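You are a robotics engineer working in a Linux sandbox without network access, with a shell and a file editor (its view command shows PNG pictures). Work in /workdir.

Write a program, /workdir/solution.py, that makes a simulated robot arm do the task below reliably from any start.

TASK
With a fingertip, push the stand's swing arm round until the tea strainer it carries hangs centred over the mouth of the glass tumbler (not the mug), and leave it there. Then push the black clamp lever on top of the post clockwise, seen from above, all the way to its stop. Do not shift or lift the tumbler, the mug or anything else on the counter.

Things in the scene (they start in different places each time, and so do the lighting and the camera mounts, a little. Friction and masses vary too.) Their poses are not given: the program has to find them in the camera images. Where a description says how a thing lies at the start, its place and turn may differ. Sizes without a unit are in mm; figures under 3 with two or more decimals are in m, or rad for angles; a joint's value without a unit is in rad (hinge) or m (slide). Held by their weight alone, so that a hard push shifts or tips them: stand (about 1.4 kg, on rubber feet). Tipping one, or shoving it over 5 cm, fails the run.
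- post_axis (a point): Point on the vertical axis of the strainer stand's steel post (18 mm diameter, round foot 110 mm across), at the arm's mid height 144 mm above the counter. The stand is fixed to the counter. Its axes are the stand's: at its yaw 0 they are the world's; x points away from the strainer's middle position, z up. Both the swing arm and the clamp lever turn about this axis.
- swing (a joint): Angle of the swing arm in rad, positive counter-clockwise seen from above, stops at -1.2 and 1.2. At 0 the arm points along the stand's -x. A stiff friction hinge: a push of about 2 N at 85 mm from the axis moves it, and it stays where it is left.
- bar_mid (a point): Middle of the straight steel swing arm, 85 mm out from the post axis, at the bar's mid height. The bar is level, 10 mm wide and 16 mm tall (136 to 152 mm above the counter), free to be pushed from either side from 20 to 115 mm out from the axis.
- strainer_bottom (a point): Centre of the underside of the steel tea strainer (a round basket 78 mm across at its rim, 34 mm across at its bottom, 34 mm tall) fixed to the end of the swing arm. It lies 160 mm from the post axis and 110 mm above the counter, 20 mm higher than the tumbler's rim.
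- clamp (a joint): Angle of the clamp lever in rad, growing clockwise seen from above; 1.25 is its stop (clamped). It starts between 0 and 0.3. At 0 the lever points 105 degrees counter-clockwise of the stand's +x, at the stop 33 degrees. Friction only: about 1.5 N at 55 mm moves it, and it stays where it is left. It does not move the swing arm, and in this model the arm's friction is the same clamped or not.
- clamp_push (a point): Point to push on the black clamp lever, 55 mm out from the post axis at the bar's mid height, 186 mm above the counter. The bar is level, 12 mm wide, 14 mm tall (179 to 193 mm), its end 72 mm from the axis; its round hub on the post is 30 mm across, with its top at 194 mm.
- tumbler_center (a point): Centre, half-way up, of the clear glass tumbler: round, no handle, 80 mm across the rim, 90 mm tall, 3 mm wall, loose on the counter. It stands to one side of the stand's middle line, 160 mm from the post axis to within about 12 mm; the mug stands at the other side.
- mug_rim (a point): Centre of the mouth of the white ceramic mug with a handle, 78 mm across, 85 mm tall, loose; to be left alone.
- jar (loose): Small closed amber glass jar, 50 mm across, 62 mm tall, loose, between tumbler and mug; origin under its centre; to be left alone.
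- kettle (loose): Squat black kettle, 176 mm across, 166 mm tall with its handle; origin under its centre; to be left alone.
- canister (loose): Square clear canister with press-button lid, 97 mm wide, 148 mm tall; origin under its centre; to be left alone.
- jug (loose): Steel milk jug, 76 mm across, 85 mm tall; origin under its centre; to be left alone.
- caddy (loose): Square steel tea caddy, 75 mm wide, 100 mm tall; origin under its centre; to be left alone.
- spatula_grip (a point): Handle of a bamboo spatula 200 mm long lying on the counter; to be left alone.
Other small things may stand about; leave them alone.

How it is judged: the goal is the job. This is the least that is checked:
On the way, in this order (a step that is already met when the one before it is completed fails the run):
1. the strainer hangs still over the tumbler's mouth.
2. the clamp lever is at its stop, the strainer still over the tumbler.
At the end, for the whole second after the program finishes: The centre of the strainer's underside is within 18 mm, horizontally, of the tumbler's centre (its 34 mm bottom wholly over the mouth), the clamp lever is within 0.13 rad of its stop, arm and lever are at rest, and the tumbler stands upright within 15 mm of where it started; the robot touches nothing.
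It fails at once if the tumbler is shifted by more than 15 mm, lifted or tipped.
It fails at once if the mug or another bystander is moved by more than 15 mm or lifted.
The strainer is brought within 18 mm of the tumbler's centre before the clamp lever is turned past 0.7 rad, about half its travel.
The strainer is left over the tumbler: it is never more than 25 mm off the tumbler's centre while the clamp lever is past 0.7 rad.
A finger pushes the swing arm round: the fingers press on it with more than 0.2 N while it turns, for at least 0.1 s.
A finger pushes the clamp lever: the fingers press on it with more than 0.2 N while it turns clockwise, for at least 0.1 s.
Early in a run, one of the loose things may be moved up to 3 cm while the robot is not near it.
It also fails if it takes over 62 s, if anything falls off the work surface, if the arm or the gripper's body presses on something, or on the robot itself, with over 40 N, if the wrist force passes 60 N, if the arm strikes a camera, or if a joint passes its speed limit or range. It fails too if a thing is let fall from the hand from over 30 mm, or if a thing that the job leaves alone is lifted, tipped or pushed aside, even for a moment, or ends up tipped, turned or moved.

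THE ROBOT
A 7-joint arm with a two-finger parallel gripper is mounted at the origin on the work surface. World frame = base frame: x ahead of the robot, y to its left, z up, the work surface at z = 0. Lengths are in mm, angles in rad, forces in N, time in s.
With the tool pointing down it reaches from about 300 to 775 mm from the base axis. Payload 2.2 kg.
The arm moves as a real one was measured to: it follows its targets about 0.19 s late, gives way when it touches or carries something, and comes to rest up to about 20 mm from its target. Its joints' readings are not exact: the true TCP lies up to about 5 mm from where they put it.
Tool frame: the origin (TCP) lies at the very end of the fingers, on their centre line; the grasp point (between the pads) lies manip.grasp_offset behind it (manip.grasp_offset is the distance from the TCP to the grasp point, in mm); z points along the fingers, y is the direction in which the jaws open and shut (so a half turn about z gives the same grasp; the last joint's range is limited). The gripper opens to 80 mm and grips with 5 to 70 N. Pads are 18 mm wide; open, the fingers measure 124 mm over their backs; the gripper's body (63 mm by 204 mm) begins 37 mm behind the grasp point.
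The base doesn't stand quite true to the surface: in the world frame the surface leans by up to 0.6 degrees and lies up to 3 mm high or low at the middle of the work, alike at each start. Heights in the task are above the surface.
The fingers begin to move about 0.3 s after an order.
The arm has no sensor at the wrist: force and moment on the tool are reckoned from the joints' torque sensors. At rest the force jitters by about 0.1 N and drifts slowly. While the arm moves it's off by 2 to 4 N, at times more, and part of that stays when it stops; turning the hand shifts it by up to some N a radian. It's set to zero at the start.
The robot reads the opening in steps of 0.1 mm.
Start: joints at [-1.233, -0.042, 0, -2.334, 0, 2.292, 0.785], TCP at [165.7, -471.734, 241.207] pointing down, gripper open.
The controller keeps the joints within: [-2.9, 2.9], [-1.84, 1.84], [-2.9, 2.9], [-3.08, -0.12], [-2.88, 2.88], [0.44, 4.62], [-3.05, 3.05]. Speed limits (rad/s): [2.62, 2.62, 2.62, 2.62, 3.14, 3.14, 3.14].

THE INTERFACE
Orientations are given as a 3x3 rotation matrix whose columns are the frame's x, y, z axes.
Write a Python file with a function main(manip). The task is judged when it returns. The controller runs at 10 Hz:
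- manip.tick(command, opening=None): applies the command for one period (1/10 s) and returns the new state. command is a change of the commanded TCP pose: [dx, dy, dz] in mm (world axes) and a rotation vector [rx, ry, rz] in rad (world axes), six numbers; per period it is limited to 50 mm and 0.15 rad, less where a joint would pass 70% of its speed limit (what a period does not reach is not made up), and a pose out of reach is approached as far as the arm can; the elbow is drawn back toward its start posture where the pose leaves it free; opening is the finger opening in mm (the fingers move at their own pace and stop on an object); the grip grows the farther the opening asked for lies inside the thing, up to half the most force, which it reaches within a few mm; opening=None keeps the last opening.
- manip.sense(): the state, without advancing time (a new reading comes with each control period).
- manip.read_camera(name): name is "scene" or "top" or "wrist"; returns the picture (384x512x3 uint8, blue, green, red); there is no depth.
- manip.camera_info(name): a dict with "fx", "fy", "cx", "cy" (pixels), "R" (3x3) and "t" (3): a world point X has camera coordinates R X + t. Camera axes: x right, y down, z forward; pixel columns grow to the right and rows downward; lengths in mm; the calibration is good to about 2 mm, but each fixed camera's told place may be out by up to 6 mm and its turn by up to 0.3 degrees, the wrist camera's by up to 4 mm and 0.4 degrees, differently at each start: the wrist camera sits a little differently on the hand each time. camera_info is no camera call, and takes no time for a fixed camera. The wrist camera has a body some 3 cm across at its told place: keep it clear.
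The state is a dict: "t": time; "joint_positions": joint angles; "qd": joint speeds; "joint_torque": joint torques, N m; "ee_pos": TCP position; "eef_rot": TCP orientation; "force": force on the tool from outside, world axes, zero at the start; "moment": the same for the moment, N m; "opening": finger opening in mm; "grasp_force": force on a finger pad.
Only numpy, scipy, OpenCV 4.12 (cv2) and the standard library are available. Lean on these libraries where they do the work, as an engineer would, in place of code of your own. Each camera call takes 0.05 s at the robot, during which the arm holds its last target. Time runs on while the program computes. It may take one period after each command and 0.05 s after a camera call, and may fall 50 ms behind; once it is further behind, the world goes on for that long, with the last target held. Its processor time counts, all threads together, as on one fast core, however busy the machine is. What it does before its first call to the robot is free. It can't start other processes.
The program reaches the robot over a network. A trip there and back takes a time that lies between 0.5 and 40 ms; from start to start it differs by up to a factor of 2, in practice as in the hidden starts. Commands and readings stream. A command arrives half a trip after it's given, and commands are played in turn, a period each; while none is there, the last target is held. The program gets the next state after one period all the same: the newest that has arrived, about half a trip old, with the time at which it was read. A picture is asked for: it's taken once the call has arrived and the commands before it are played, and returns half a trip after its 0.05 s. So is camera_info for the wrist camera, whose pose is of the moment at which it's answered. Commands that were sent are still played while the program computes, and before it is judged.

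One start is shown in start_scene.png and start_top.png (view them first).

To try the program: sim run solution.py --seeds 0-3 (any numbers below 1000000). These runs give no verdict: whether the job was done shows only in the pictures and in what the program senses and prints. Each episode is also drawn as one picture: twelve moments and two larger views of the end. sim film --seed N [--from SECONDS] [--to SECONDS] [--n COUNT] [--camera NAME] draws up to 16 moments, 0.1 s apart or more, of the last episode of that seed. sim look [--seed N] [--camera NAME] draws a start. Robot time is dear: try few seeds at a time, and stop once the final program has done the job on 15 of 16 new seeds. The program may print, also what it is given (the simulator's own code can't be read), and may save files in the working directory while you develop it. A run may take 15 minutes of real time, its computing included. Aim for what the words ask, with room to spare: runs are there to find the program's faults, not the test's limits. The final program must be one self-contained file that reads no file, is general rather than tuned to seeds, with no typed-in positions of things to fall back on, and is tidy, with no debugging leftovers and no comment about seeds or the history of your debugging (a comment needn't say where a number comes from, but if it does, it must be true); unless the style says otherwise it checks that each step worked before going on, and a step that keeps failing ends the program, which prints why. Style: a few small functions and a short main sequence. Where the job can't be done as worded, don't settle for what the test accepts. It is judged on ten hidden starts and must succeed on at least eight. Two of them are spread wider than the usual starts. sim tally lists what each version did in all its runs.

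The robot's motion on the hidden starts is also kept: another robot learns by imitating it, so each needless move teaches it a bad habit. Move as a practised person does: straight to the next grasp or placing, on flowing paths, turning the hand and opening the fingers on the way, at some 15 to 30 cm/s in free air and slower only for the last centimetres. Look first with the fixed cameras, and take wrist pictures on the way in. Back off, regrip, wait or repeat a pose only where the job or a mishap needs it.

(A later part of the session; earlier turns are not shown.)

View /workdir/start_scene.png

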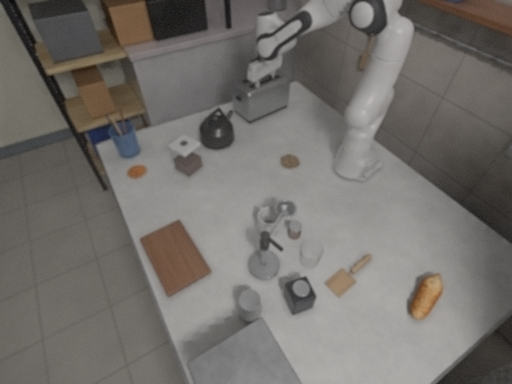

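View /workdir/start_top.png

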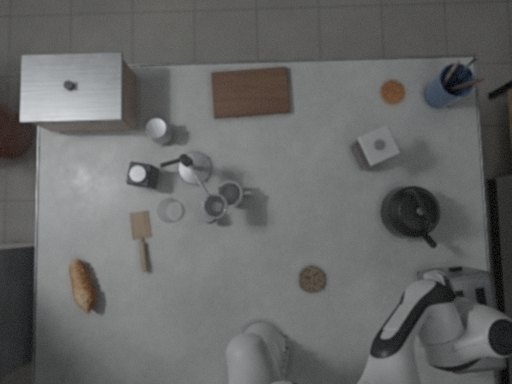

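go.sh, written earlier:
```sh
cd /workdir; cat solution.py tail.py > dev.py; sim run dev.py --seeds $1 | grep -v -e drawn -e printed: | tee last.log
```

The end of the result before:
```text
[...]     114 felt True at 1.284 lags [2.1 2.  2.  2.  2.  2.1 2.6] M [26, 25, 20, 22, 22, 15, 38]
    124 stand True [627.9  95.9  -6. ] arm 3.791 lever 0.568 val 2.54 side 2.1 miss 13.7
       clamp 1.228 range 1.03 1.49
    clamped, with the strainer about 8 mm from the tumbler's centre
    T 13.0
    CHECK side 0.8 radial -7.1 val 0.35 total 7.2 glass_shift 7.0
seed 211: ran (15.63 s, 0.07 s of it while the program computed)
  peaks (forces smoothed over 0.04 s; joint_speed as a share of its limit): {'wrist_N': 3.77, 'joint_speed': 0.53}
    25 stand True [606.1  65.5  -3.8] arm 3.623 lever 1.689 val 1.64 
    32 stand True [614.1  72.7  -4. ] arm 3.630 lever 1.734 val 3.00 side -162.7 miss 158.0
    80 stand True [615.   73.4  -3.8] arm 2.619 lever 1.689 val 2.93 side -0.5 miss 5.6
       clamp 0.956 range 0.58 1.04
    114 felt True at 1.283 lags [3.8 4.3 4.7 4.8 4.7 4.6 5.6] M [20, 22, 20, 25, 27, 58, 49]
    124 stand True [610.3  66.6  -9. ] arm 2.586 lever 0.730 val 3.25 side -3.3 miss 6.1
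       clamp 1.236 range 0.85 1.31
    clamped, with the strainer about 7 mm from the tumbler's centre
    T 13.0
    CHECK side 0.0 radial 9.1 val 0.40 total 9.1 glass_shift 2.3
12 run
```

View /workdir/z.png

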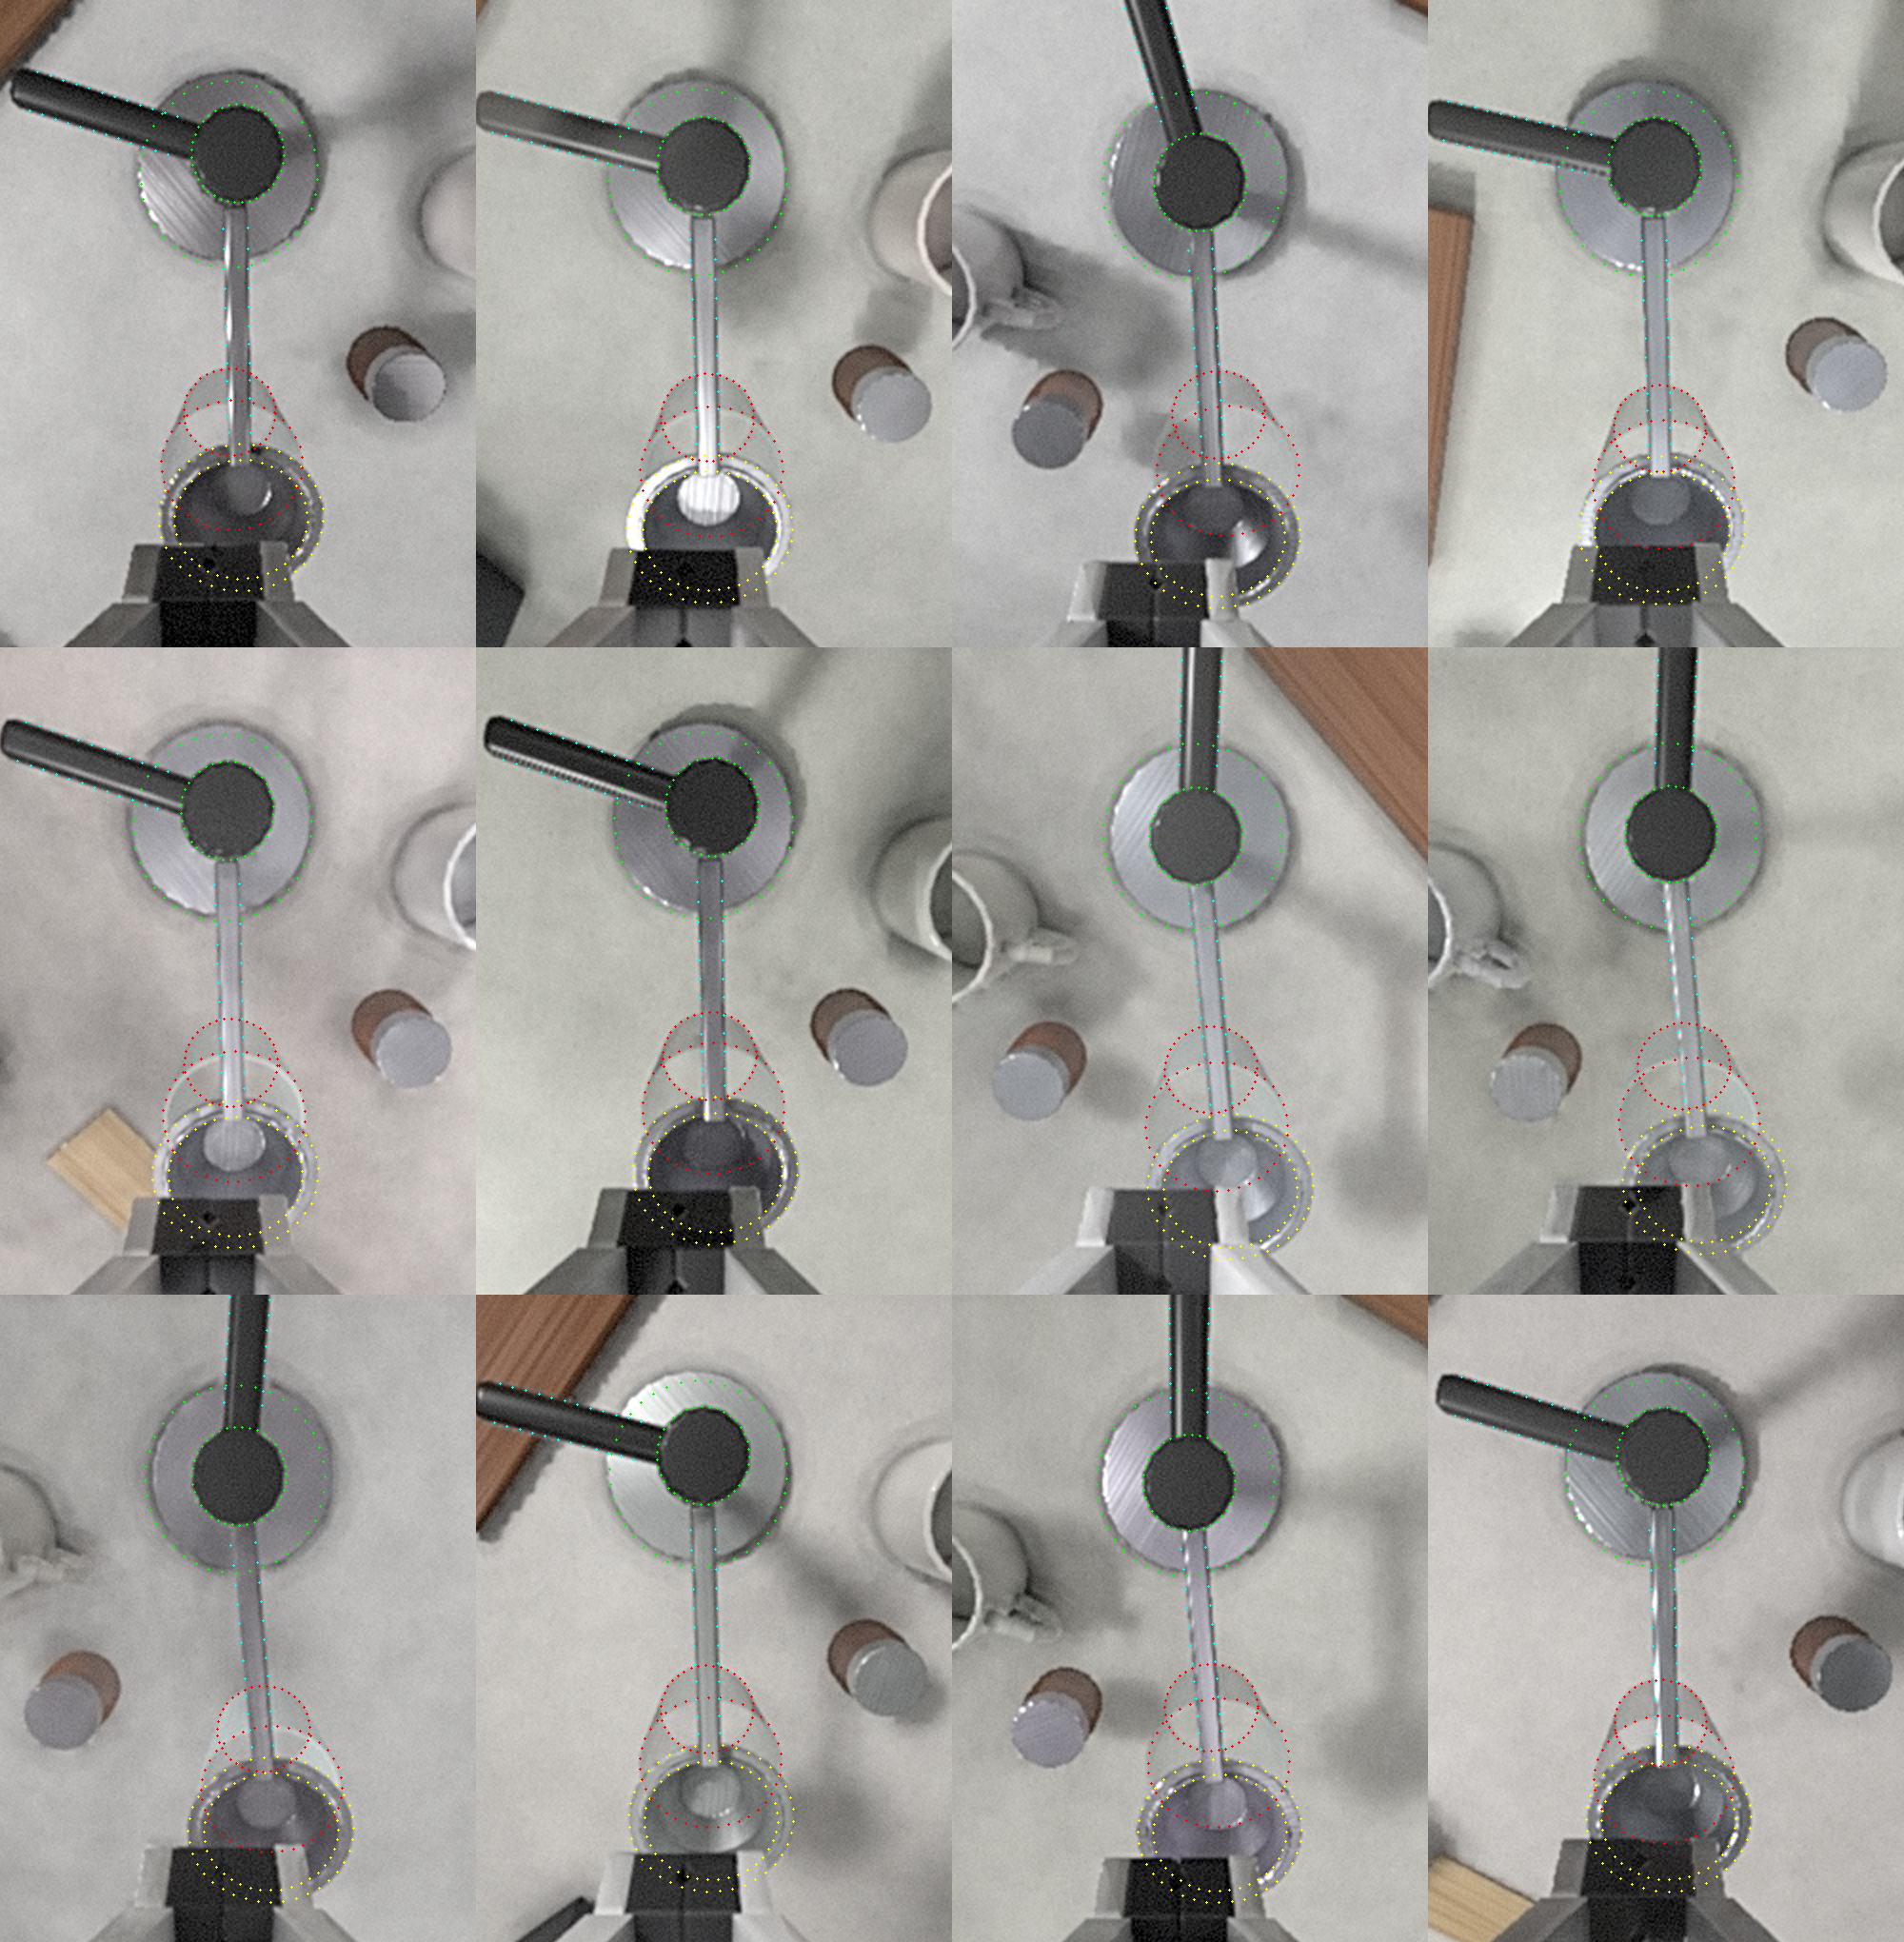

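```bash
cd /workdir && cat solution.py && cat show.py go.sh tail.py && cat last.log | head -80
```

```bash
cd /workdir && python3 show.py 1 7,11,0,6; cat t11.py; ls data | wc -l; ls data
```

```text
"""Swing the tea strainer over the glass tumbler, then push the clamp lever to its stop.

The top camera finds the stand; wrist pictures taken on the way find the tumbler and check
each push. Both pushes are made with the shut fingers, gently, as the stand is easily turned.
Lengths are in mm; angles are in rad, counter-clockwise from the world's +x.
"""
from dataclasses import dataclass, replace

import cv2
import numpy as np
from scipy.interpolate import BPoly
from scipy.spatial.transform import Rotation

cv2.setNumThreads(1)

# Outlines as they show: circles (radius, height), level bars (from, to, width, thickness, height).
HUB, FOOT = (14.7, 193.5), (55, 9)
BASKET_INSIDE, BASKET_OUTSIDE = (31.5, 144), (39, 143)
GLASS_RIM, GLASS_BASE = (39.5, 90), (32.5, 2)
ARM, ARM_BEFORE_FINGERS = (25, 115, 10, 14, 144), (22, 84, 10, 14, 144)
LEVER = (22, 68, 12, 7, 187)
REACH = 160  # from the post's axis to the strainer's centre
LEVER_OPEN = np.radians(105)  # the lever's direction at clamp angle 0, from the stand's x
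CLAMP_START, CLAMP_STOP = (0, 0.3), 1.25

PERIOD = 0.1
ACCELERATION = 450
MM_PER_RAD = 150  # a turn of the hand is paced like a move of this length
PICTURE_AGE = 0.05  # how much older a picture is than the state that follows it
ARM_OUT, LEVER_OUT = 100, 52  # how far along each bar the TCP pushes
ARM_TOUCH, LEVER_TOUCH = 25, 15  # from a bar's centre line to the TCP when the fingers touch it
CLEARANCE = 15  # extra room while the fingers go down or up beside a bar
COAST = 0.035  # the turn the swing arm still gets once a slow push is called off
CENTRED = 8  # sideways miss of the strainer that needs no further push
TRIES = 3


class Failure(Exception):
    """A step did not work."""


@dataclass
class Scene:
    post: np.ndarray  # where the post's axis meets the counter
    arm: float
    lever: float
    glass: np.ndarray = None

    def turn_needed(self):
        return bearing(self.glass - self.post) - self.arm

    def miss(self):
        return np.hypot(*(self.post + REACH * unit(self.arm) - self.glass)[:2])


def unit(angle):
    return np.stack([np.cos(angle), np.sin(angle), np.zeros_like(angle)], -1)


def bearing(v):
    """Direction from -1 to 2 pi - 1, a range that neither the arm nor the lever leaves."""
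    return (np.arctan2(v[1], v[0]) + 1) % (2 * np.pi) - 1


def grid(*axes):
    return np.stack(np.meshgrid(*axes, indexing="ij"), -1).reshape(-1, len(axes))


def patch(centre, spread, step):
    offsets = np.arange(-spread, spread + 1, step)
    return centre + grid(offsets, offsets, [0])


# ---------------------------------------------------------------- seeing

class View:
    """A calibrated picture that scores many guessed outlines at once by the edges along them."""

    def __init__(self, picture, info):
        lens = np.array([[info["fx"], 0, info["cx"]], [0, info["fy"], info["cy"]], [0, 0, 1]])
        self.matrix = lens @ np.column_stack([info["R"], info["t"]])
        self.eye = -info["R"].T @ info["t"]
        blue, green, red = cv2.split(np.log(picture.astype(np.float32) + 30))
        self.sharp = (blue + green + red) / 3
        self.gray = cv2.GaussianBlur(self.sharp, (0, 0), 0.9)
        tint = 5 * cv2.GaussianBlur((blue + green) / 2 - red, (0, 0), 1.1)  # shows glass, not shadows
        slopes = [(cv2.Sobel(c, -1, 1, 0) + 1j * cv2.Sobel(c, -1, 0, 1)) / 8 for c in (self.gray, tint)]
        energy = sum(abs(s) ** 2 for s in slopes)
        # Squaring doubles an edge's direction, so it does not matter which side is brighter.
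        edges = sum(s * s for s in slopes) / (cv2.blur(energy, (7, 7)) + energy / 2 + 0.005 ** 2)
        self.edges = np.dstack([edges.real, edges.imag])
        self.rough_edges = 2 * cv2.blur(self.edges, (5, 5))

    def project(self, points):
        return cv2.perspectiveTransform(points.astype(np.float32), self.matrix)

    def ray(self, point):
        """Shift per mm of height that leaves a point where it is in the picture."""
        return (point - self.eye) / (point - self.eye)[2]

    def match(self, points, tangents, rough):
        """Mean edge score of each outline (guesses x points x 3); rough forgives a few pixels."""
        pixels = self.project(points)
        du, dv = cv2.split(self.project(points + tangents) - pixels)
        edges = self.rough_edges if rough else self.edges
        a, b = cv2.split(cv2.remap(edges, pixels, None, cv2.INTER_LINEAR))
        return ((a * (dv * dv - du * du) - 2 * b * du * dv) / (du * du + dv * dv)).mean(1)

    def circle(self, centres, shape, rough=False):
        angles = np.linspace(0, 2 * np.pi, 24 if rough else 48, endpoint=False)
        points = centres[:, None] + (shape[0] * unit(angles) + [0, 0, shape[1]])
        return self.match(points, unit(angles + np.pi / 2), rough)

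    def bar(self, posts, angles, shape, rough=False):
        """Score of both sides of a level bar's silhouette, the weaker one counting most."""
        near, far, width, thickness, height = shape
        along, across = unit(angles)[:, None], unit(angles + np.pi / 2)[:, None]
        middle = posts[:, None] + along * np.linspace(near, far, 14)[:, None] + [0, 0, height]
        ray = middle[:, :1] - self.eye
        slant = (ray * across).sum(-1, keepdims=True) / ray[..., 2:]
        side = across * (width + thickness * abs(slant)) / 2
        left, right = self.match(middle + side, along, rough), self.match(middle - side, along, rough)
        return (left + right + np.minimum(left, right)) / 3

    def post(self, posts, rough=False):
        """The foot counts only roughly, since the post may lean a little."""
        return self.circle(posts, HUB, rough) + self.circle(posts, FOOT, True) / 2

    def arm(self, posts, angles, rough=False):
        baskets = posts + REACH * unit(angles)
        rims = self.circle(baskets, BASKET_INSIDE, rough) + self.circle(baskets, BASKET_OUTSIDE, rough)
        return self.bar(posts, angles, ARM, rough) + rims / 2

    def glass(self, centres, rough=False):
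        return 0.6 * self.circle(centres, GLASS_RIM, rough) + 0.4 * self.circle(centres, GLASS_BASE, rough)

    def opacity(self, centres):
        """How much darker a cup's mouth is than its surroundings: near 0 for glass, not for the mug."""
        def shade(radius):
            ring = radius * unit(np.linspace(0, 2 * np.pi, 24)) + [0, 0, GLASS_RIM[1]]
            return np.median(cv2.remap(self.gray, self.project(centres[:, None] + ring), None,
                                       cv2.INTER_LINEAR, borderMode=cv2.BORDER_REPLICATE), 1)
        return shade(48) - shade(24)


def best(guesses, scores):
    return guesses[scores.argmax()], scores.max()


def climb(score, guess, moves):
    """Improve a guess by ever smaller combinations of the given moves."""
    around = grid(*[[0, -1, 1]] * len(moves)) @ np.array(moves, float)
    for size in (1, 1, 1, 0.5, 0.25):
        guesses = guess + around * size
        guess, value = best(guesses, score(guesses))
    return guess, value


def fit_stand(view, post, arms, levers):
    """Pick the best arm and lever angles about a rough post, and fit the stand as a whole."""
    def score(fits):
        return view.post(fits[:, :3]) + view.arm(fits[:, :3], fits[:, 3]) - 0.004 * (fits[:, 2] - post[2]) ** 2

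    arm, _ = best(arms, view.arm(post[None], arms, True))
    ray = view.ray(post + [0, 0, HUB[1]])
    starts = []
    for depth in (-6, -3, 0, 3, 6):
        posts = patch(post + depth * ray, 2, 0.8)
        start, _ = best(posts, view.circle(posts, HUB))
        starts += [np.r_[start, arm + turn] for turn in np.arange(-0.03, 0.031, 0.006)]
    start, _ = best(np.array(starts), score(np.array(starts)))
    fit, value = climb(score, start, [[0.6, 0, 0, 0], [0, 0.6, 0, 0], [*ray, 0], [0, 0, 0, 0.006]])
    lever, _ = best(levers, view.bar(fit[None, :3], levers, LEVER, True))
    near = lever + np.arange(-0.06, 0.06, 0.003)
    lever, lever_value = best(near, view.bar(fit[None, :3], near, LEVER))
    return Scene(fit[:3], fit[3], lever if lever_value > 0.25 else levers.mean()), value + lever_value


def find_stand(view):
    """Try the small dark spots within reach in the top picture as the lever's hub."""
    dark = cv2.blur(view.gray, (31, 31)) - cv2.blur(view.gray, (7, 7))
    rows, columns = np.nonzero((dark == cv2.dilate(dark, np.ones((7, 7)))) & (dark > 0.15))
    rays = np.linalg.solve(view.matrix[:, :3], [columns, rows, np.ones_like(rows)]).T
    spots = (view.eye + rays * (HUB[1] - view.eye[2]) / rays[:, 2:]) * [1, 1, 0]
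    patches = [patch(spot, 12, 3) for spot in spots if spot[0] > 300 and np.linalg.norm(spot) < 900]
    posts = sorted((best(p, view.post(p)) for p in patches), key=lambda found: -found[1])
    fits = [fit_stand(view, post, np.pi + np.arange(-1.5, 1.5, 0.02), np.arange(0.4, 3.0, 0.04))
            for post, _ in posts[:6]]
    scene, value = max(fits, key=lambda fit: fit[1], default=(None, 0))
    if value < 1.9:
        raise Failure("the top camera does not show the stand")
    scene.post[2] = 0
    return scene


def update_stand(view, scene, spread):
    """Fit the stand anew within spread of its last place; tells whether it was seen."""
    posts = patch(scene.post, spread, 1.5)
    post, _ = best(posts, view.post(posts, True))
    near = np.arange(-0.6, 0.6, 0.012)
    seen, value = fit_stand(view, post, scene.arm + near, scene.lever + near)
    if value > 1.6:
        scene.post, scene.arm, scene.lever = seen.post, seen.arm, seen.lever
    return value > 1.6


def foot_grain(view, scene):
    """The fine texture of the stand's foot from straight above, blanked where the stand hides it."""
    size, pixel = 160, 0.8
    corner = scene.post + [-size * pixel / 2, -size * pixel / 2, FOOT[1]]
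    plane = np.vstack([np.column_stack([np.eye(3)[:, :2] * pixel, corner]), [0, 0, 1]])
    foot = cv2.warpPerspective(view.sharp, view.matrix @ plane, (size, size),
                               flags=cv2.INTER_CUBIC | cv2.WARP_INVERSE_MAP)
    clear = cv2.circle(np.zeros_like(foot), (size // 2, size // 2), round(48 / pixel), 1, -1)
    for low, high, reach, width in ((FOOT[1], HUB[1], 0, 26), (130, HUB[1], 0, 38),
                                    (ARM[4], ARM[4], REACH * unit(scene.arm), 20),
                                    (LEVER[4], LEVER[4], 75 * unit(scene.lever), 22)):
        ends = scene.post + [0, 0, low], scene.post + reach + [0, 0, high]
        ends = [(end + view.ray(end) * (corner - end)[2] - corner)[:2] / pixel for end in ends]
        zoom = (view.eye - corner)[2] / (view.eye[2] - (low + high) / 2)
        cv2.line(clear, *np.round(ends).astype(int), 0, round(width * zoom / pixel))
    grain = foot - cv2.GaussianBlur(foot, (0, 0), 2)
    return grain * cv2.GaussianBlur(clear, (0, 0), 2) / (np.sqrt(cv2.GaussianBlur(grain ** 2, (0, 0), 3)) + 1e-3)


def read_clamp(view, scene, least, most):
    """The clamp angle between least and most, or None if the picture does not tell.

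    It is read against the brushed grain of the stand's foot, which runs along the stand's x.
    """
    power = np.float32(abs(np.fft.fftshift(np.fft.fft2(foot_grain(view, scene), (256, 256)))) ** 2)

    def strength(directions):
        spokes = 128 + unit(directions + np.pi / 2)[:, None, :2] * np.arange(25, 90)[:, None]
        return cv2.remap(power, np.float32(spokes), None, cv2.INTER_LINEAR).mean(1)

    clamps = np.arange(least, most, 0.005)
    clamp, peak = best(clamps, strength(scene.lever - LEVER_OPEN + clamps))
    return clamp if peak > 3 * np.median(strength(np.linspace(0, np.pi, 60))) else None


def update_glass(view, scene):
    """Look for the tumbler along the strainer's path or, once it is known, about its last place."""
    if scene.glass is None:
        radius, angle = grid(np.arange(130, 191, 3), scene.arm + np.arange(-1.6, 1.6, 0.02)).T
        guesses = scene.post + unit(angle) * radius[:, None]
    else:
        guesses = patch(np.r_[scene.glass[:2], scene.post[2]], 36, 2)
    guesses = guesses[np.argsort(-view.glass(guesses, True))[:100]]
    guess, _ = best(guesses, view.glass(guesses) - 2 * np.maximum(view.opacity(guesses) - 0.1, 0))
    centre, value = climb(view.glass, guess, [[1.2, 0, 0], [0, 1.2, 0]])
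    if value > (0.3 if scene.glass is None else 0.38) and view.opacity(centre[None])[0] < 0.17:
        scene.glass = centre


def fit_touched_bar(view, post, expected, shape):
    """Root and direction of the bar at the fingers, or the expected ones if it does not show.

    The picture is too close for the whole stand, which the push may also have shifted, so the
    bar is fitted as a free line: direction, sideways shift and height.
    """
    def roots(fits):
        shifts = fits[:, 1:] @ [unit(expected + np.pi / 2), [0, 0, 1]]
        return post + 50 * (unit(expected) - unit(fits[:, 0])) + shifts

    def score(fits, rough=False):
        return view.bar(roots(fits), fits[:, 0], shape, rough)

    fits = grid(expected + np.arange(-0.25, 0.25, 0.012), np.arange(-14, 14, 0.5), [0])
    fits = fits[np.argsort(-score(fits, True))[:30]]
    fits = (fits[:, None] + grid([0], np.arange(-1, 1.1, 0.25), np.arange(-8, 9, 2))).reshape(-1, 3)
    fit, value = climb(score, best(fits, score(fits))[0], np.diag([0.006, 0.3, 1.5]))
    return (roots(fit[None])[0], fit[0]) if value > 0.5 else (post, expected)


def fit_touched_lever(view, scene, expected):
    """The stand as seen in a picture taken while the fingers push the lever."""
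    posts = np.vstack([patch(scene.post + [0, 0, z], 12, 1.5) for z in range(-6, 9, 2)])
    posts = posts[np.argsort(-view.post(posts, True))[:50]]
    post, value = climb(view.post, best(posts, view.post(posts))[0], np.eye(3) * 0.6)
    post = post if value > 0.5 else scene.post
    return Scene(post, scene.arm, fit_touched_bar(view, post, expected, LEVER)[1])


# ---------------------------------------------------------------- moving

class Hand:
    """Moves the shut fingers through poses (x, y, z, yaw, forward lean) and takes wrist pictures."""

    def __init__(self, manip):
        self.manip = manip
        self.lens = manip.camera_info("wrist")
        self.state = manip.sense()
        self.position, self.rotation = self.state["ee_pos"], self.state["eef_rot"]  # as commanded
        self.mount_rotation = self.lens["R"] @ self.rotation
        self.mount_shift = self.lens["t"] + self.lens["R"] @ self.position
        self.poses = [np.r_[self.position, np.arctan2(self.rotation[1, 0], self.rotation[0, 0]), 0]] * 2
        self.trim = np.zeros(3)
        self.speed = 0

    def step(self, pose, trimming=True):
        """Command one period. The trim takes out the arm's offset from its target two periods back."""
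        position = pose[:3] + self.trim
        rotation = Rotation.from_euler("xyz", [np.pi, -pose[4], pose[3]]).as_matrix()
        turn = Rotation.from_matrix(rotation @ self.rotation.T).as_rotvec()
        self.state = self.manip.tick(np.r_[position - self.position, turn], 0)
        self.position, self.rotation = position, rotation
< truncated lines 308-403 >
...M_BEFORE_FINGERS)
        end = arm_at(scene, tcp, side) + bearing(scene.glass - root) - arm
        while side * (end - arm_at(scene, hand.state["ee_pos"], side)) > COAST and side * (angle - end) < 0.25:
            angle += side * 0.022
            hand.step(arm_pose(scene, angle, side), trimming=False)
        if side * (arm - scene.arm) > 0.04:  # the arm had moved, so the fingers were touching it
            return


def push_arm(hand, scene):
    """Go down beside the swing arm, push it round to the tumbler, rise and look at the result."""
    side = np.sign(scene.turn_needed())
    hand.glide([arm_pose(scene, scene.arm, side, CLEARANCE, height, 94) for height in (240, 200)], 180, 90)
    survey(hand, scene, 12, find_glass=True)
    turn = side * scene.turn_needed()
    if turn * REACH < CENTRED:
        return
    beside = arm_pose(scene, scene.arm, side, CLEARANCE)
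    hand.glide([beside + [0, 0, 30, 0, 0], beside, arm_pose(scene, scene.arm, side, CLEARANCE - 5)], 130, 40)
    nearly = scene.arm + side * (turn - 0.12)
    if turn > 0.12:
        hand.glide([arm_pose(scene, scene.arm, side)], 45, 45)
        hand.follow([arm_pose(scene, a, side) for a in np.linspace(scene.arm, nearly, 30)], 65, 40)
    else:
        hand.glide([arm_pose(scene, nearly, side)], 30)
    creep_to_glass(hand, scene, side, nearly)

    scene.arm = arm_at(scene, hand.state["ee_pos"], side)
    hand.step(arm_pose(scene, scene.arm, side, 4), trimming=False)
    hand.glide([arm_pose(scene, scene.arm, side, CLEARANCE, 143),
                arm_pose(scene, scene.arm, side, CLEARANCE, 225, 85)], 170, 70)
    survey(hand, scene, 16)


def centre_strainer(hand, scene):
    """Push the swing arm until a picture shows it pointing at the tumbler."""
    for _ in range(TRIES):
        push_arm(hand, scene)
        if abs(scene.turn_needed()) * REACH < CENTRED:
            return
    if scene.miss() > 15:
        raise Failure(f"the strainer is still {scene.miss():.0f} mm from the tumbler's centre")


def creep_to_stop(hand, scene, start, earliest, limit):
    """Push the lever slowly until the stop is felt or limit is reached; tells whether it was felt.

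    The whole stand turns under little more force than the lever needs, so the stop is faint:
    the hand drops back about 1 mm from its target just as the moment on it steps up. Friction
    in the robot's joints can mimic either sign alone.
    """
    lags, moments = [], []
    for angle in np.arange(start - 0.025, limit - 0.25, -0.025):
        hand.step(lever_pose(scene, angle), trimming=False)
        state = hand.state
        lags.append((state["ee_pos"] - hand.poses[-1][:3]) @ unit(angle + np.pi / 2))
        moments.append(-state["moment"] @ state["eef_rot"][:, 1])
        lever = lever_at(scene, state["ee_pos"])
        if len(lags) > 4 and lever < earliest:
            stall = lags[-1] - lags[-3] - max(lags[-3] - lags[-5], 0) / 2
            if stall > 0.45 and moments[-1] - min(moments[-3:]) > 0.1:
                return True
        if lever < limit:
            break
    return False


def push_lever(hand, scene, clamp_range):
    """Push the lever briskly to just short of its stop, feel for the stop, and rise clear.

    clamp_range is what is known of the present clamp angle. Tells whether the stop was felt.
    """
    def sweep(start, end, speed, end_speed):
        if end < start:
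            hand.follow([lever_pose(scene, a) for a in np.linspace(start, end, 30)], speed, end_speed)
        return min(start, end)

    latest, earliest = scene.lever - CLAMP_STOP + clamp_range
    hand.glide([lever_pose(scene, scene.lever, CLEARANCE, 225), lever_pose(scene, scene.lever, CLEARANCE),
                lever_pose(scene, scene.lever, CLEARANCE - 5)], 160, 40)
    hand.glide([lever_pose(scene, scene.lever)], 50, 50)
    angle = sweep(scene.lever, earliest + 0.22, 135, 60)
    if angle < scene.lever - 0.3:
        view, tcp = hand.look()
        seen = fit_touched_lever(view, scene, lever_at(scene, tcp))
        clamp = read_clamp(view, seen, *(clamp_range + (-0.08, 0.08) + scene.lever - seen.lever))
        if clamp is not None:
            rest = Rotation.from_euler("z", clamp - CLAMP_STOP)
            latest = earliest = lever_at(scene, seen.post + rest.apply(tcp - seen.post))
    angle = sweep(angle, earliest + 0.15, 100, 38)
    felt = creep_to_stop(hand, scene, angle, earliest + 0.05, latest - 0.045)

    scene.lever = lever_at(scene, hand.state["ee_pos"])
    hand.step(lever_pose(scene, scene.lever, 5), trimming=False)
    hand.glide([lever_pose(scene, scene.lever, CLEARANCE, height) for height in (180, 250)], 160)
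    hand.hold()
    return felt


def close_clamp(hand, scene):
    """Push the lever to its stop and check in a picture that it is there."""
    clamp_range = np.array(CLAMP_START)
    seen = replace(scene)  # what the camera shows, while scene keeps to where the fingers touched
    for _ in range(TRIES):
        between = seen.arm - seen.lever
        felt = push_lever(hand, scene, clamp_range)
        seen.lever = scene.lever
        view = survey(hand, seen, 16)
        scene.arm = seen.arm
        if abs(seen.lever - scene.lever) > 0.2:  # the fingers lost the lever
            scene.post, scene.lever = seen.post, seen.lever
        clamp_range = clamp_range + seen.arm - seen.lever - between
        clamp = read_clamp(view, seen, *(clamp_range + (-0.08, 0.08)))
        if clamp is not None:
            clamp_range = np.full(2, clamp + 0.015)  # it reads a little low from this slant
        if clamp_range[1 if felt else 0] > CLAMP_STOP - 0.06:
            return
    raise Failure("the clamp lever does not reach its stop")


def main(manip):
    try:
        scene = find_stand(View(manip.read_camera("top"), manip.camera_info("top")))
        hand = Hand(manip)
        approach(hand, scene)
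        centre_strainer(hand, scene)
        close_clamp(hand, scene)
        if scene.miss() > 16 and abs(scene.turn_needed()) * REACH > 10:  # the stand got turned
            centre_strainer(hand, scene)
        if scene.miss() > 18:
            raise Failure(f"the strainer ended {scene.miss():.0f} mm from the tumbler's centre")
        print(f"clamped, with the strainer about {scene.miss():.0f} mm from the tumbler's centre")
    except Failure as why:
        print("stopped:", why)
import pickle,sys,re,numpy as np,cv2
exec(open('solution.py').read());exec(open('ov.py').read())
fs=re.findall(r'/workdir/data/s_\d+.pk',open('last.log').read())
if len(sys.argv)>2:fs=[fs[int(i)] for i in sys.argv[2].split(',')]
rows=[]
for f in fs:
    L,P,E=pickle.load(open(f,'rb'));row=[]
    for k in map(int,sys.argv[1].split(',')):
        p,i,n,s=P[k]
        if s:
            s=Scene(**s);g=s.glass;s.glass=None if g is None else g-s.post;row.append(overlay(p,View(p,i),s,1))
        else:row.append(cv2.convertScaleAbs(p,alpha=1.4))
    rows.append(np.hstack(row))
cv2.imwrite('z.png',np.vstack(rows))
cd /workdir; cat solution.py tail.py > dev.py; sim run dev.py --seeds $1 | grep -v -e drawn -e printed: | tee last.log

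# ---- development logging
import pickle,time,copy
np.set_printoptions(precision=1,suppress=True,linewidth=170,legacy='1.25')
_L=[];_P=[];_E=[]
def _wrap(name,fn):
    f=globals()[name]
    def g(*a,**k):
        r=f(*a,**k);fn(r,*a);return r
    globals()[name]=g
_vi=View.__init__
def _v(s,p,i):_vi(s,p,i);_P.append([p,i,len(_L),None])
View.__init__=_v
_st=Hand.step
def _s(h,*a,**k):
    try:_st(h,*a,**k)
    finally:_L.append((h.poses[-1],h.position,h.state,k))
Hand.step=_s
_last=[0];_lv=[0]
def _f(r,*a):_last[0]=max(_last[0],r[1]) if a[0] is _lv[0] else r[1];_lv[0]=a[0]
_wrap('fit_stand',_f)
_cl=[0]
_cg=[0]
def _c(r,*a):_cl[0]=r[1];_cg[0]=np.round(r[0],3).tolist()
_wrap('climb',_c)
def _us(r,v,s,sp):
    _P[-1][3]=copy.deepcopy(s.__dict__);print(len(_L),'stand',r,s.post,'arm %.3f lever %.3f val %.2f'%(s.arm,s.lever,_last[0]),'' if s.glass is None else 'side %.1f miss %.1f'%(s.turn_needed()*160,s.miss()))
_us0=update_stand
_wrap('update_stand',_us)
def _ug(r,v,s):
    _P[-1][3]=copy.deepcopy(s.__dict__)
    print('   glass',r,'val %.2f'%_cl[0],s.glass,'' if s.glass is None else 'r %.1f b %.3f'%(np.linalg.norm(s.glass-s.post),bearing(s.glass-s.post)))
_wrap('update_glass',_ug)
_wrap('fit_touched_bar',lambda r,v,p,e,sh:print(len(_L),'touch ahead %.3f val %.2f'%(r[1]-e,_cl[0]),_cg[0]))
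def _cr(r,h,s,a,e,lim):_E.append((len(_L),r));S=[l for l in _L if l[3]][-7:];print(len(_L),'felt',r,'at %.3f'%(1.295+lim-lever_at(s,h.state['ee_pos'])),'lags',np.array([(l[2]['ee_pos']-l[0][:3])@unit(l[0][3]+np.pi+.12) for l in S]),'M',[int(-100*l[2]['moment']@l[2]['eef_rot'][:,1]) for l in S])
_wrap('creep_to_stop',_cr)
_rc=read_clamp
_wrap('read_clamp',lambda r,v,s,a,b:print('   clamp',r if r is None else round(r,3),'range %.2f %.2f'%(a,b)))
_hs=[]
_wrap('approach',lambda r,*a:_hs.extend(a))
_main=main
def main(m):
    try:
        _main(m);print('T',round(m.sense()['t'],1))
        h,s=_hs;g0=s.glass;P=np.r_[s.post+unit(s.arm)*75+unit(s.arm+np.pi/2)*-10+[0,0,290],s.arm-np.pi,.12]
        h.glide([h.poses[-1]+[0,0,50,0,0],P],250)
        for _ in range(3):h.hold()
        v,_=h.look();_us0(v,s,16);G=patch(s.post+160*unit(s.arm),20,1.)
        g,val=best(G,v.glass(G));F=patch(s.post,8,.5);f,_=best(F,v.circle(F,FOOT));s.glass=g;_P[-1][3]=copy.deepcopy(s.__dict__)
        d=g-(f-s.post)*.7-s.post-160*unit(s.arm)
        print('CHECK side %.1f radial %.1f val %.2f total %.1f glass_shift %.1f'%(d@unit(s.arm+np.pi/2),d@unit(s.arm),val,np.hypot(*d[:2]),np.hypot(*(g-g0)[:2])))
    finally:
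        n='/workdir/data/s_%d.pk'%(time.time()*1000);print(n);pickle.dump((_L,_P,_E),open(n,'wb'))
seed 200: ran (15.04 s, 0.08 s of it while the program computed)
  peaks (forces smoothed over 0.04 s; joint_speed as a share of its limit): {'wrist_N': 3.42, 'joint_speed': 0.51}
    24 stand True [642.9 -50.3  -3. ] arm 3.166 lever 1.730 val 2.63 
       glass None val 0.85 [517.9  45.2  -3. ] r 157.3 b 2.489
    32 stand True [640.9 -50.3  -6.2] arm 3.164 lever 1.721 val 2.46 side -109.2 miss 105.7
       glass None val 0.66 [515.9  45.8  -6.2] r 157.7 b 2.487
    54 touch ahead 0.032 val 0.97 [2.702, -3.325, -4.375]
    70 stand True [642.7 -50.2  -3.5] arm 2.525 lever 1.721 val 2.41 side -5.0 miss 5.1
    93 touch ahead -0.065 val 0.93 [1.074, -3.725, 2.0]
       clamp 0.772 range 0.57 1.03
    107 felt True at 1.255 lags [3.  3.4 4.  4.4 4.9 5.2 6.2] M [22, 23, 19, 19, 21, 45, 44]
    117 stand True [637.3 -57.3 -11.2] arm 2.490 lever 0.617 val 3.14 side -8.4 miss 8.4
       clamp 1.239 range 0.99 1.45
    clamped, with the strainer about 1 mm from the tumbler's centre
    T 12.4
    CHECK side -2.1 radial 0.6 val 0.34 total 2.2 glass_shift 5.7
    /workdir/data/s_1799221193768.pk
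seed 201: ran (14.95 s, 0.07 s of it while the program computed)
  peaks (forces smoothed over 0.04 s; joint_speed as a share of its limit): {'wrist_N': 2.9, 'joint_speed': 0.5}
    27 stand True [613.4  22.4  -3. ] arm 2.862 lever 1.642 val 3.65 
       glass None val 0.72 [507.1 136.3  -3. ] r 155.7 b 2.322
    35 stand True [612.7  26.   -5.2] arm 2.871 lever 1.654 val 2.70 side -85.9 miss 83.2
       glass None val 0.60 [504.8 140.3  -5.2] r 157.2 b 2.327
    54 touch ahead 0.014 val 1.12 [2.544, -1.575, -2.375]
    69 stand True [613.5  24.7  -5.2] arm 2.309 lever 1.654 val 2.91 side 2.7 miss 3.0
    92 touch ahead -0.049 val 0.99 [1.022, -3.8, 2.0]
       clamp 0.702 range 0.55 1.01
    107 felt True at 1.253 lags [3.4 3.7 4.  4.3 4.5 4.8 5.8] M [-12, -8, -6, -9, -5, -12, 24]
    117 stand True [609.6  20.3  -9. ] arm 2.297 lever 0.480 val 3.26 side -1.3 miss 1.5
       clamp 1.232 range 1.08 1.54
    clamped, with the strainer about 5 mm from the tumbler's centre
    T 12.3
    CHECK side 3.7 radial -1.5 val 0.32 total 4.0 glass_shift 6.4
    /workdir/data/s_1799221191738.pk
seed 202: ran (15.14 s, 0.07 s of it while the program computed)
  peaks (forces smoothed over 0.04 s; joint_speed as a share of its limit): {'wrist_N': 2.61, 'joint_speed': 0.63}
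    26 stand True [629.8   9.   -4.2] arm 3.071 lever 1.502 val 3.41 
       glass None val 0.61 [503.2 -81.5  -4.2] r 155.7 b 3.762
    34 stand True [630.   10.4  -4. ] arm 3.072 lever 1.511 val 2.83 side 111.5 miss 108.1
       glass None val 0.45 [503.2 -78.9  -4. ] r 155.1 b 3.755
    57 touch ahead -0.046 val 0.94 [3.55, 2.975, -4.75]
    73 stand True [626.6   2.3  -7.2] arm 3.727 lever 1.793 val 2.78 side -0.5 miss 12.2
    93 touch ahead -0.047 val 0.92 [1.173, -0.425, 0.0]
       clamp 0.9 range 0.54 1.00
    104 felt True at 1.306 lags [1.2 1.3 1.4 1.3 1.3 1.2 1.7] M [29, 31, 25, 23, 23, 40, 37]
    114 stand True [626.    3.3  -8.8] arm 3.694 lever 0.799 val 2.60 side 6.0 miss 13.5
       clamp 1.241 range 0.88 1.34
    clamped, with the strainer about 13 mm from the tumbler's centre
    T 12.0
    CHECK side 6.7 radial -5.9 val 0.19 total 8.9 glass_shift 9.1
    /workdir/data/s_1799221189153.pk
seed 203: ran (14.22 s, 0.07 s of it while the program computed)
  peaks (forces smoothed over 0.04 s; joint_speed as a share of its limit): {'wrist_N': 2.68, 'joint_speed': 0.46}
    25 stand True [ 676.1 -162.9   -4.5] arm 2.350 lever 1.089 val 3.52 
       glass None val 0.66 [624.4  -7.   -4.5] r 164.3 b 1.891
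    33 stand True [ 673.8 -161.    -5.8] arm 2.352 lever 1.107 val 2.78 side -75.3 miss 75.0
       glass None val 0.53 [621.5  -5.   -5.8] r 164.5 b 1.894
    50 touch ahead 0.026 val 1.09 [2.129, -1.9, -4.75]
    65 stand True [ 674.2 -162.3   -5.5] arm 1.876 lever 1.101 val 2.67 side 2.9 miss 6.7
    87 touch ahead -0.022 val 0.84 [0.503, 1.1, 0.0]
       clamp 0.813 range 0.52 0.98
    100 felt True at 1.258 lags [3.6 3.9 4.2 4.6 4.9 5.2 5.7] M [15, 8, 9, 16, 22, 20, 40]
    110 stand True [ 668.9 -163.9  -11.2] arm 1.861 lever 0.082 val 3.46 side -0.0 miss 5.9
       clamp 1.229 range 0.92 1.38
    clamped, with the strainer about 8 mm from the tumbler's centre
    T 11.5
    CHECK side 4.7 radial 5.7 val 0.37 total 7.4 glass_shift 6.0
    /workdir/data/s_1799221191145.pk
seed 204: ran (14.8 s, 0.07 s of it while the program computed)
  peaks (forces smoothed over 0.04 s; joint_speed as a share of its limit): {'wrist_N': 2.71, 'joint_speed': 0.5}
    30 stand True [587.5 195.4  -3.2] arm 3.170 lever 1.879 val 3.42 
       glass None val 0.62 [445.2 261.   -3.2] r 156.7 b 2.709
    37 stand True [586.3 198.2  -4.5] arm 3.178 lever 1.888 val 2.90 side -72.8 miss 71.1
       glass None val 0.53 [442.9 263.3  -4.5] r 157.5 b 2.715
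    54 touch ahead 0.017 val 0.96 [2.926, -1.675, -3.625]
    69 stand True [587.8 197.5  -6.2] arm 2.703 lever 1.891 val 2.70 side 2.0 miss 2.1
    91 touch ahead -0.026 val 0.93 [1.28, 0.325, 0.0]
       clamp 0.771 range 0.53 0.99
    105 felt True at 1.273 lags [3.  3.2 3.4 3.6 3.8 4.  4.6] M [32, 33, 40, 28, 6, 7, 18]
    115 stand True [586.5 191.   -9.8] arm 2.692 lever 0.813 val 3.19 side -2.8 miss 2.9
```

```text
import pickle,sys,re,glob,numpy as np,cv2,time
exec(open('solution.py').read())
np.set_printoptions(precision=1,suppress=True,linewidth=170,legacy='1.25')
def gr(p,i,s,sp=16):
    t=time.time();v=View(p,i);ok=update_stand(v,s,sp);g=clamp_scores(v,s);t=time.time()-t
    return '%d %s a%.3f lv %.3f c%6.3f snr%5.1f t%.2f'%(ok,s.post,s.arm,s.lever,CLAMP_STARTS[g.argmax()],g.max(),t)
for f in sorted(glob.glob('data/h_*')):
    im,ci,I=pickle.load(open(f,'rb'));print(' | '.join(gr(i[1],i[2],find_stand(View(im,ci)),40) for i in I))
_c=climb
def climb(*a):
    r=_c(*a);print(np.round(r[0],3).tolist(),round(r[1],2),end=' ');return r
for f,e in zip(sorted(glob.glob('data/s_*')),(2.555,3.998,3.088,3.445)):
    L,P,E=pickle.load(open(f,'rb'));print(turn_left(View(*P[3][:2]),Scene(**P[2][3]),e))
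105
e_1799219185814.pk
e_1799219186800.pk
e_1799219187682.pk
g_1799219043851.pk
g_1799219046749.pk
g_1799219069345.pk
g_1799219069838.pk
g_1799219069842.pk
g_1799219069918.pk
g_1799219078600.pk
g_1799219079531.pk
g_1799219079692.pk
g_1799219080265.pk
g_1799219087717.pk
g_1799219087721.pk
g_1799219088174.pk
g_1799219090459.pk
g_1799219096539.pk
g_1799219097092.pk
g_1799219097103.pk
g_1799219099585.pk
g_1799219104192.pk
g_1799219104540.pk
g_1799219104829.pk
g_1799219106613.pk
g_1799219109567.pk
g_1799219110049.pk
h_1799219482482.pk
h_1799219483236.pk
h_1799219483238.pk
h_1799219483674.pk
h_1799219490644.pk
h_1799219491084.pk
h_1799219491342.pk
h_1799219491808.pk
h_1799219498459.pk
h_1799219499061.pk
h_1799219499870.pk
h_1799219500181.pk
r_1799219685380.pk
r_1799219686999.pk
r_1799219687779.pk
s_1799219953702.pk
s_1799219956015.pk
s_1799219957308.pk
s_1799219962490.pk
s_1799220342198.pk
s_1799220342521.pk
s_1799220343252.pk
s_1799220343276.pk
s_1799220365045.pk
s_1799220367883.pk
s_1799220454722.pk
s_1799220455503.pk
s_1799220456054.pk
s_1799220456064.pk
s_1799220476221.pk
s_1799220477808.pk
s_1799220536938.pk
s_1799220538253.pk
s_1799220538706.pk
s_1799220539621.pk
s_1799220557348.pk
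s_1799220558328.pk
s_1799220715761.pk
s_1799220716758.pk
s_1799220716807.pk
s_1799220720376.pk
s_1799220738186.pk
s_1799220742814.pk
s_1799220831079.pk
s_1799220831399.pk
s_1799220855505.pk
s_1799220867319.pk
s_1799220922065.pk
s_1799220927250.pk
s_1799220956163.pk
s_1799220956734.pk
s_1799220957859.pk
s_1799220958824.pk
s_1799220976851.pk
s_1799220977629.pk
s_1799221049557.pk
s_1799221051909.pk
s_1799221052295.pk
s_1799221054564.pk
s_1799221073888.pk
s_1799221076996.pk
s_1799221079284.pk
s_1799221080728.pk
s_1799221133398.pk
s_1799221135792.pk
s_1799221138429.pk
s_1799221189153.pk
s_1799221191145.pk
s_1799221191738.pk
s_1799221193768.pk
s_1799221213472.pk
s_1799221216359.pk
s_1799221219311.pk
s_1799221220799.pk
s_1799221241409.pk
s_1799221242069.pk
s_1799221248012.pk
s_1799221248723.pk
```

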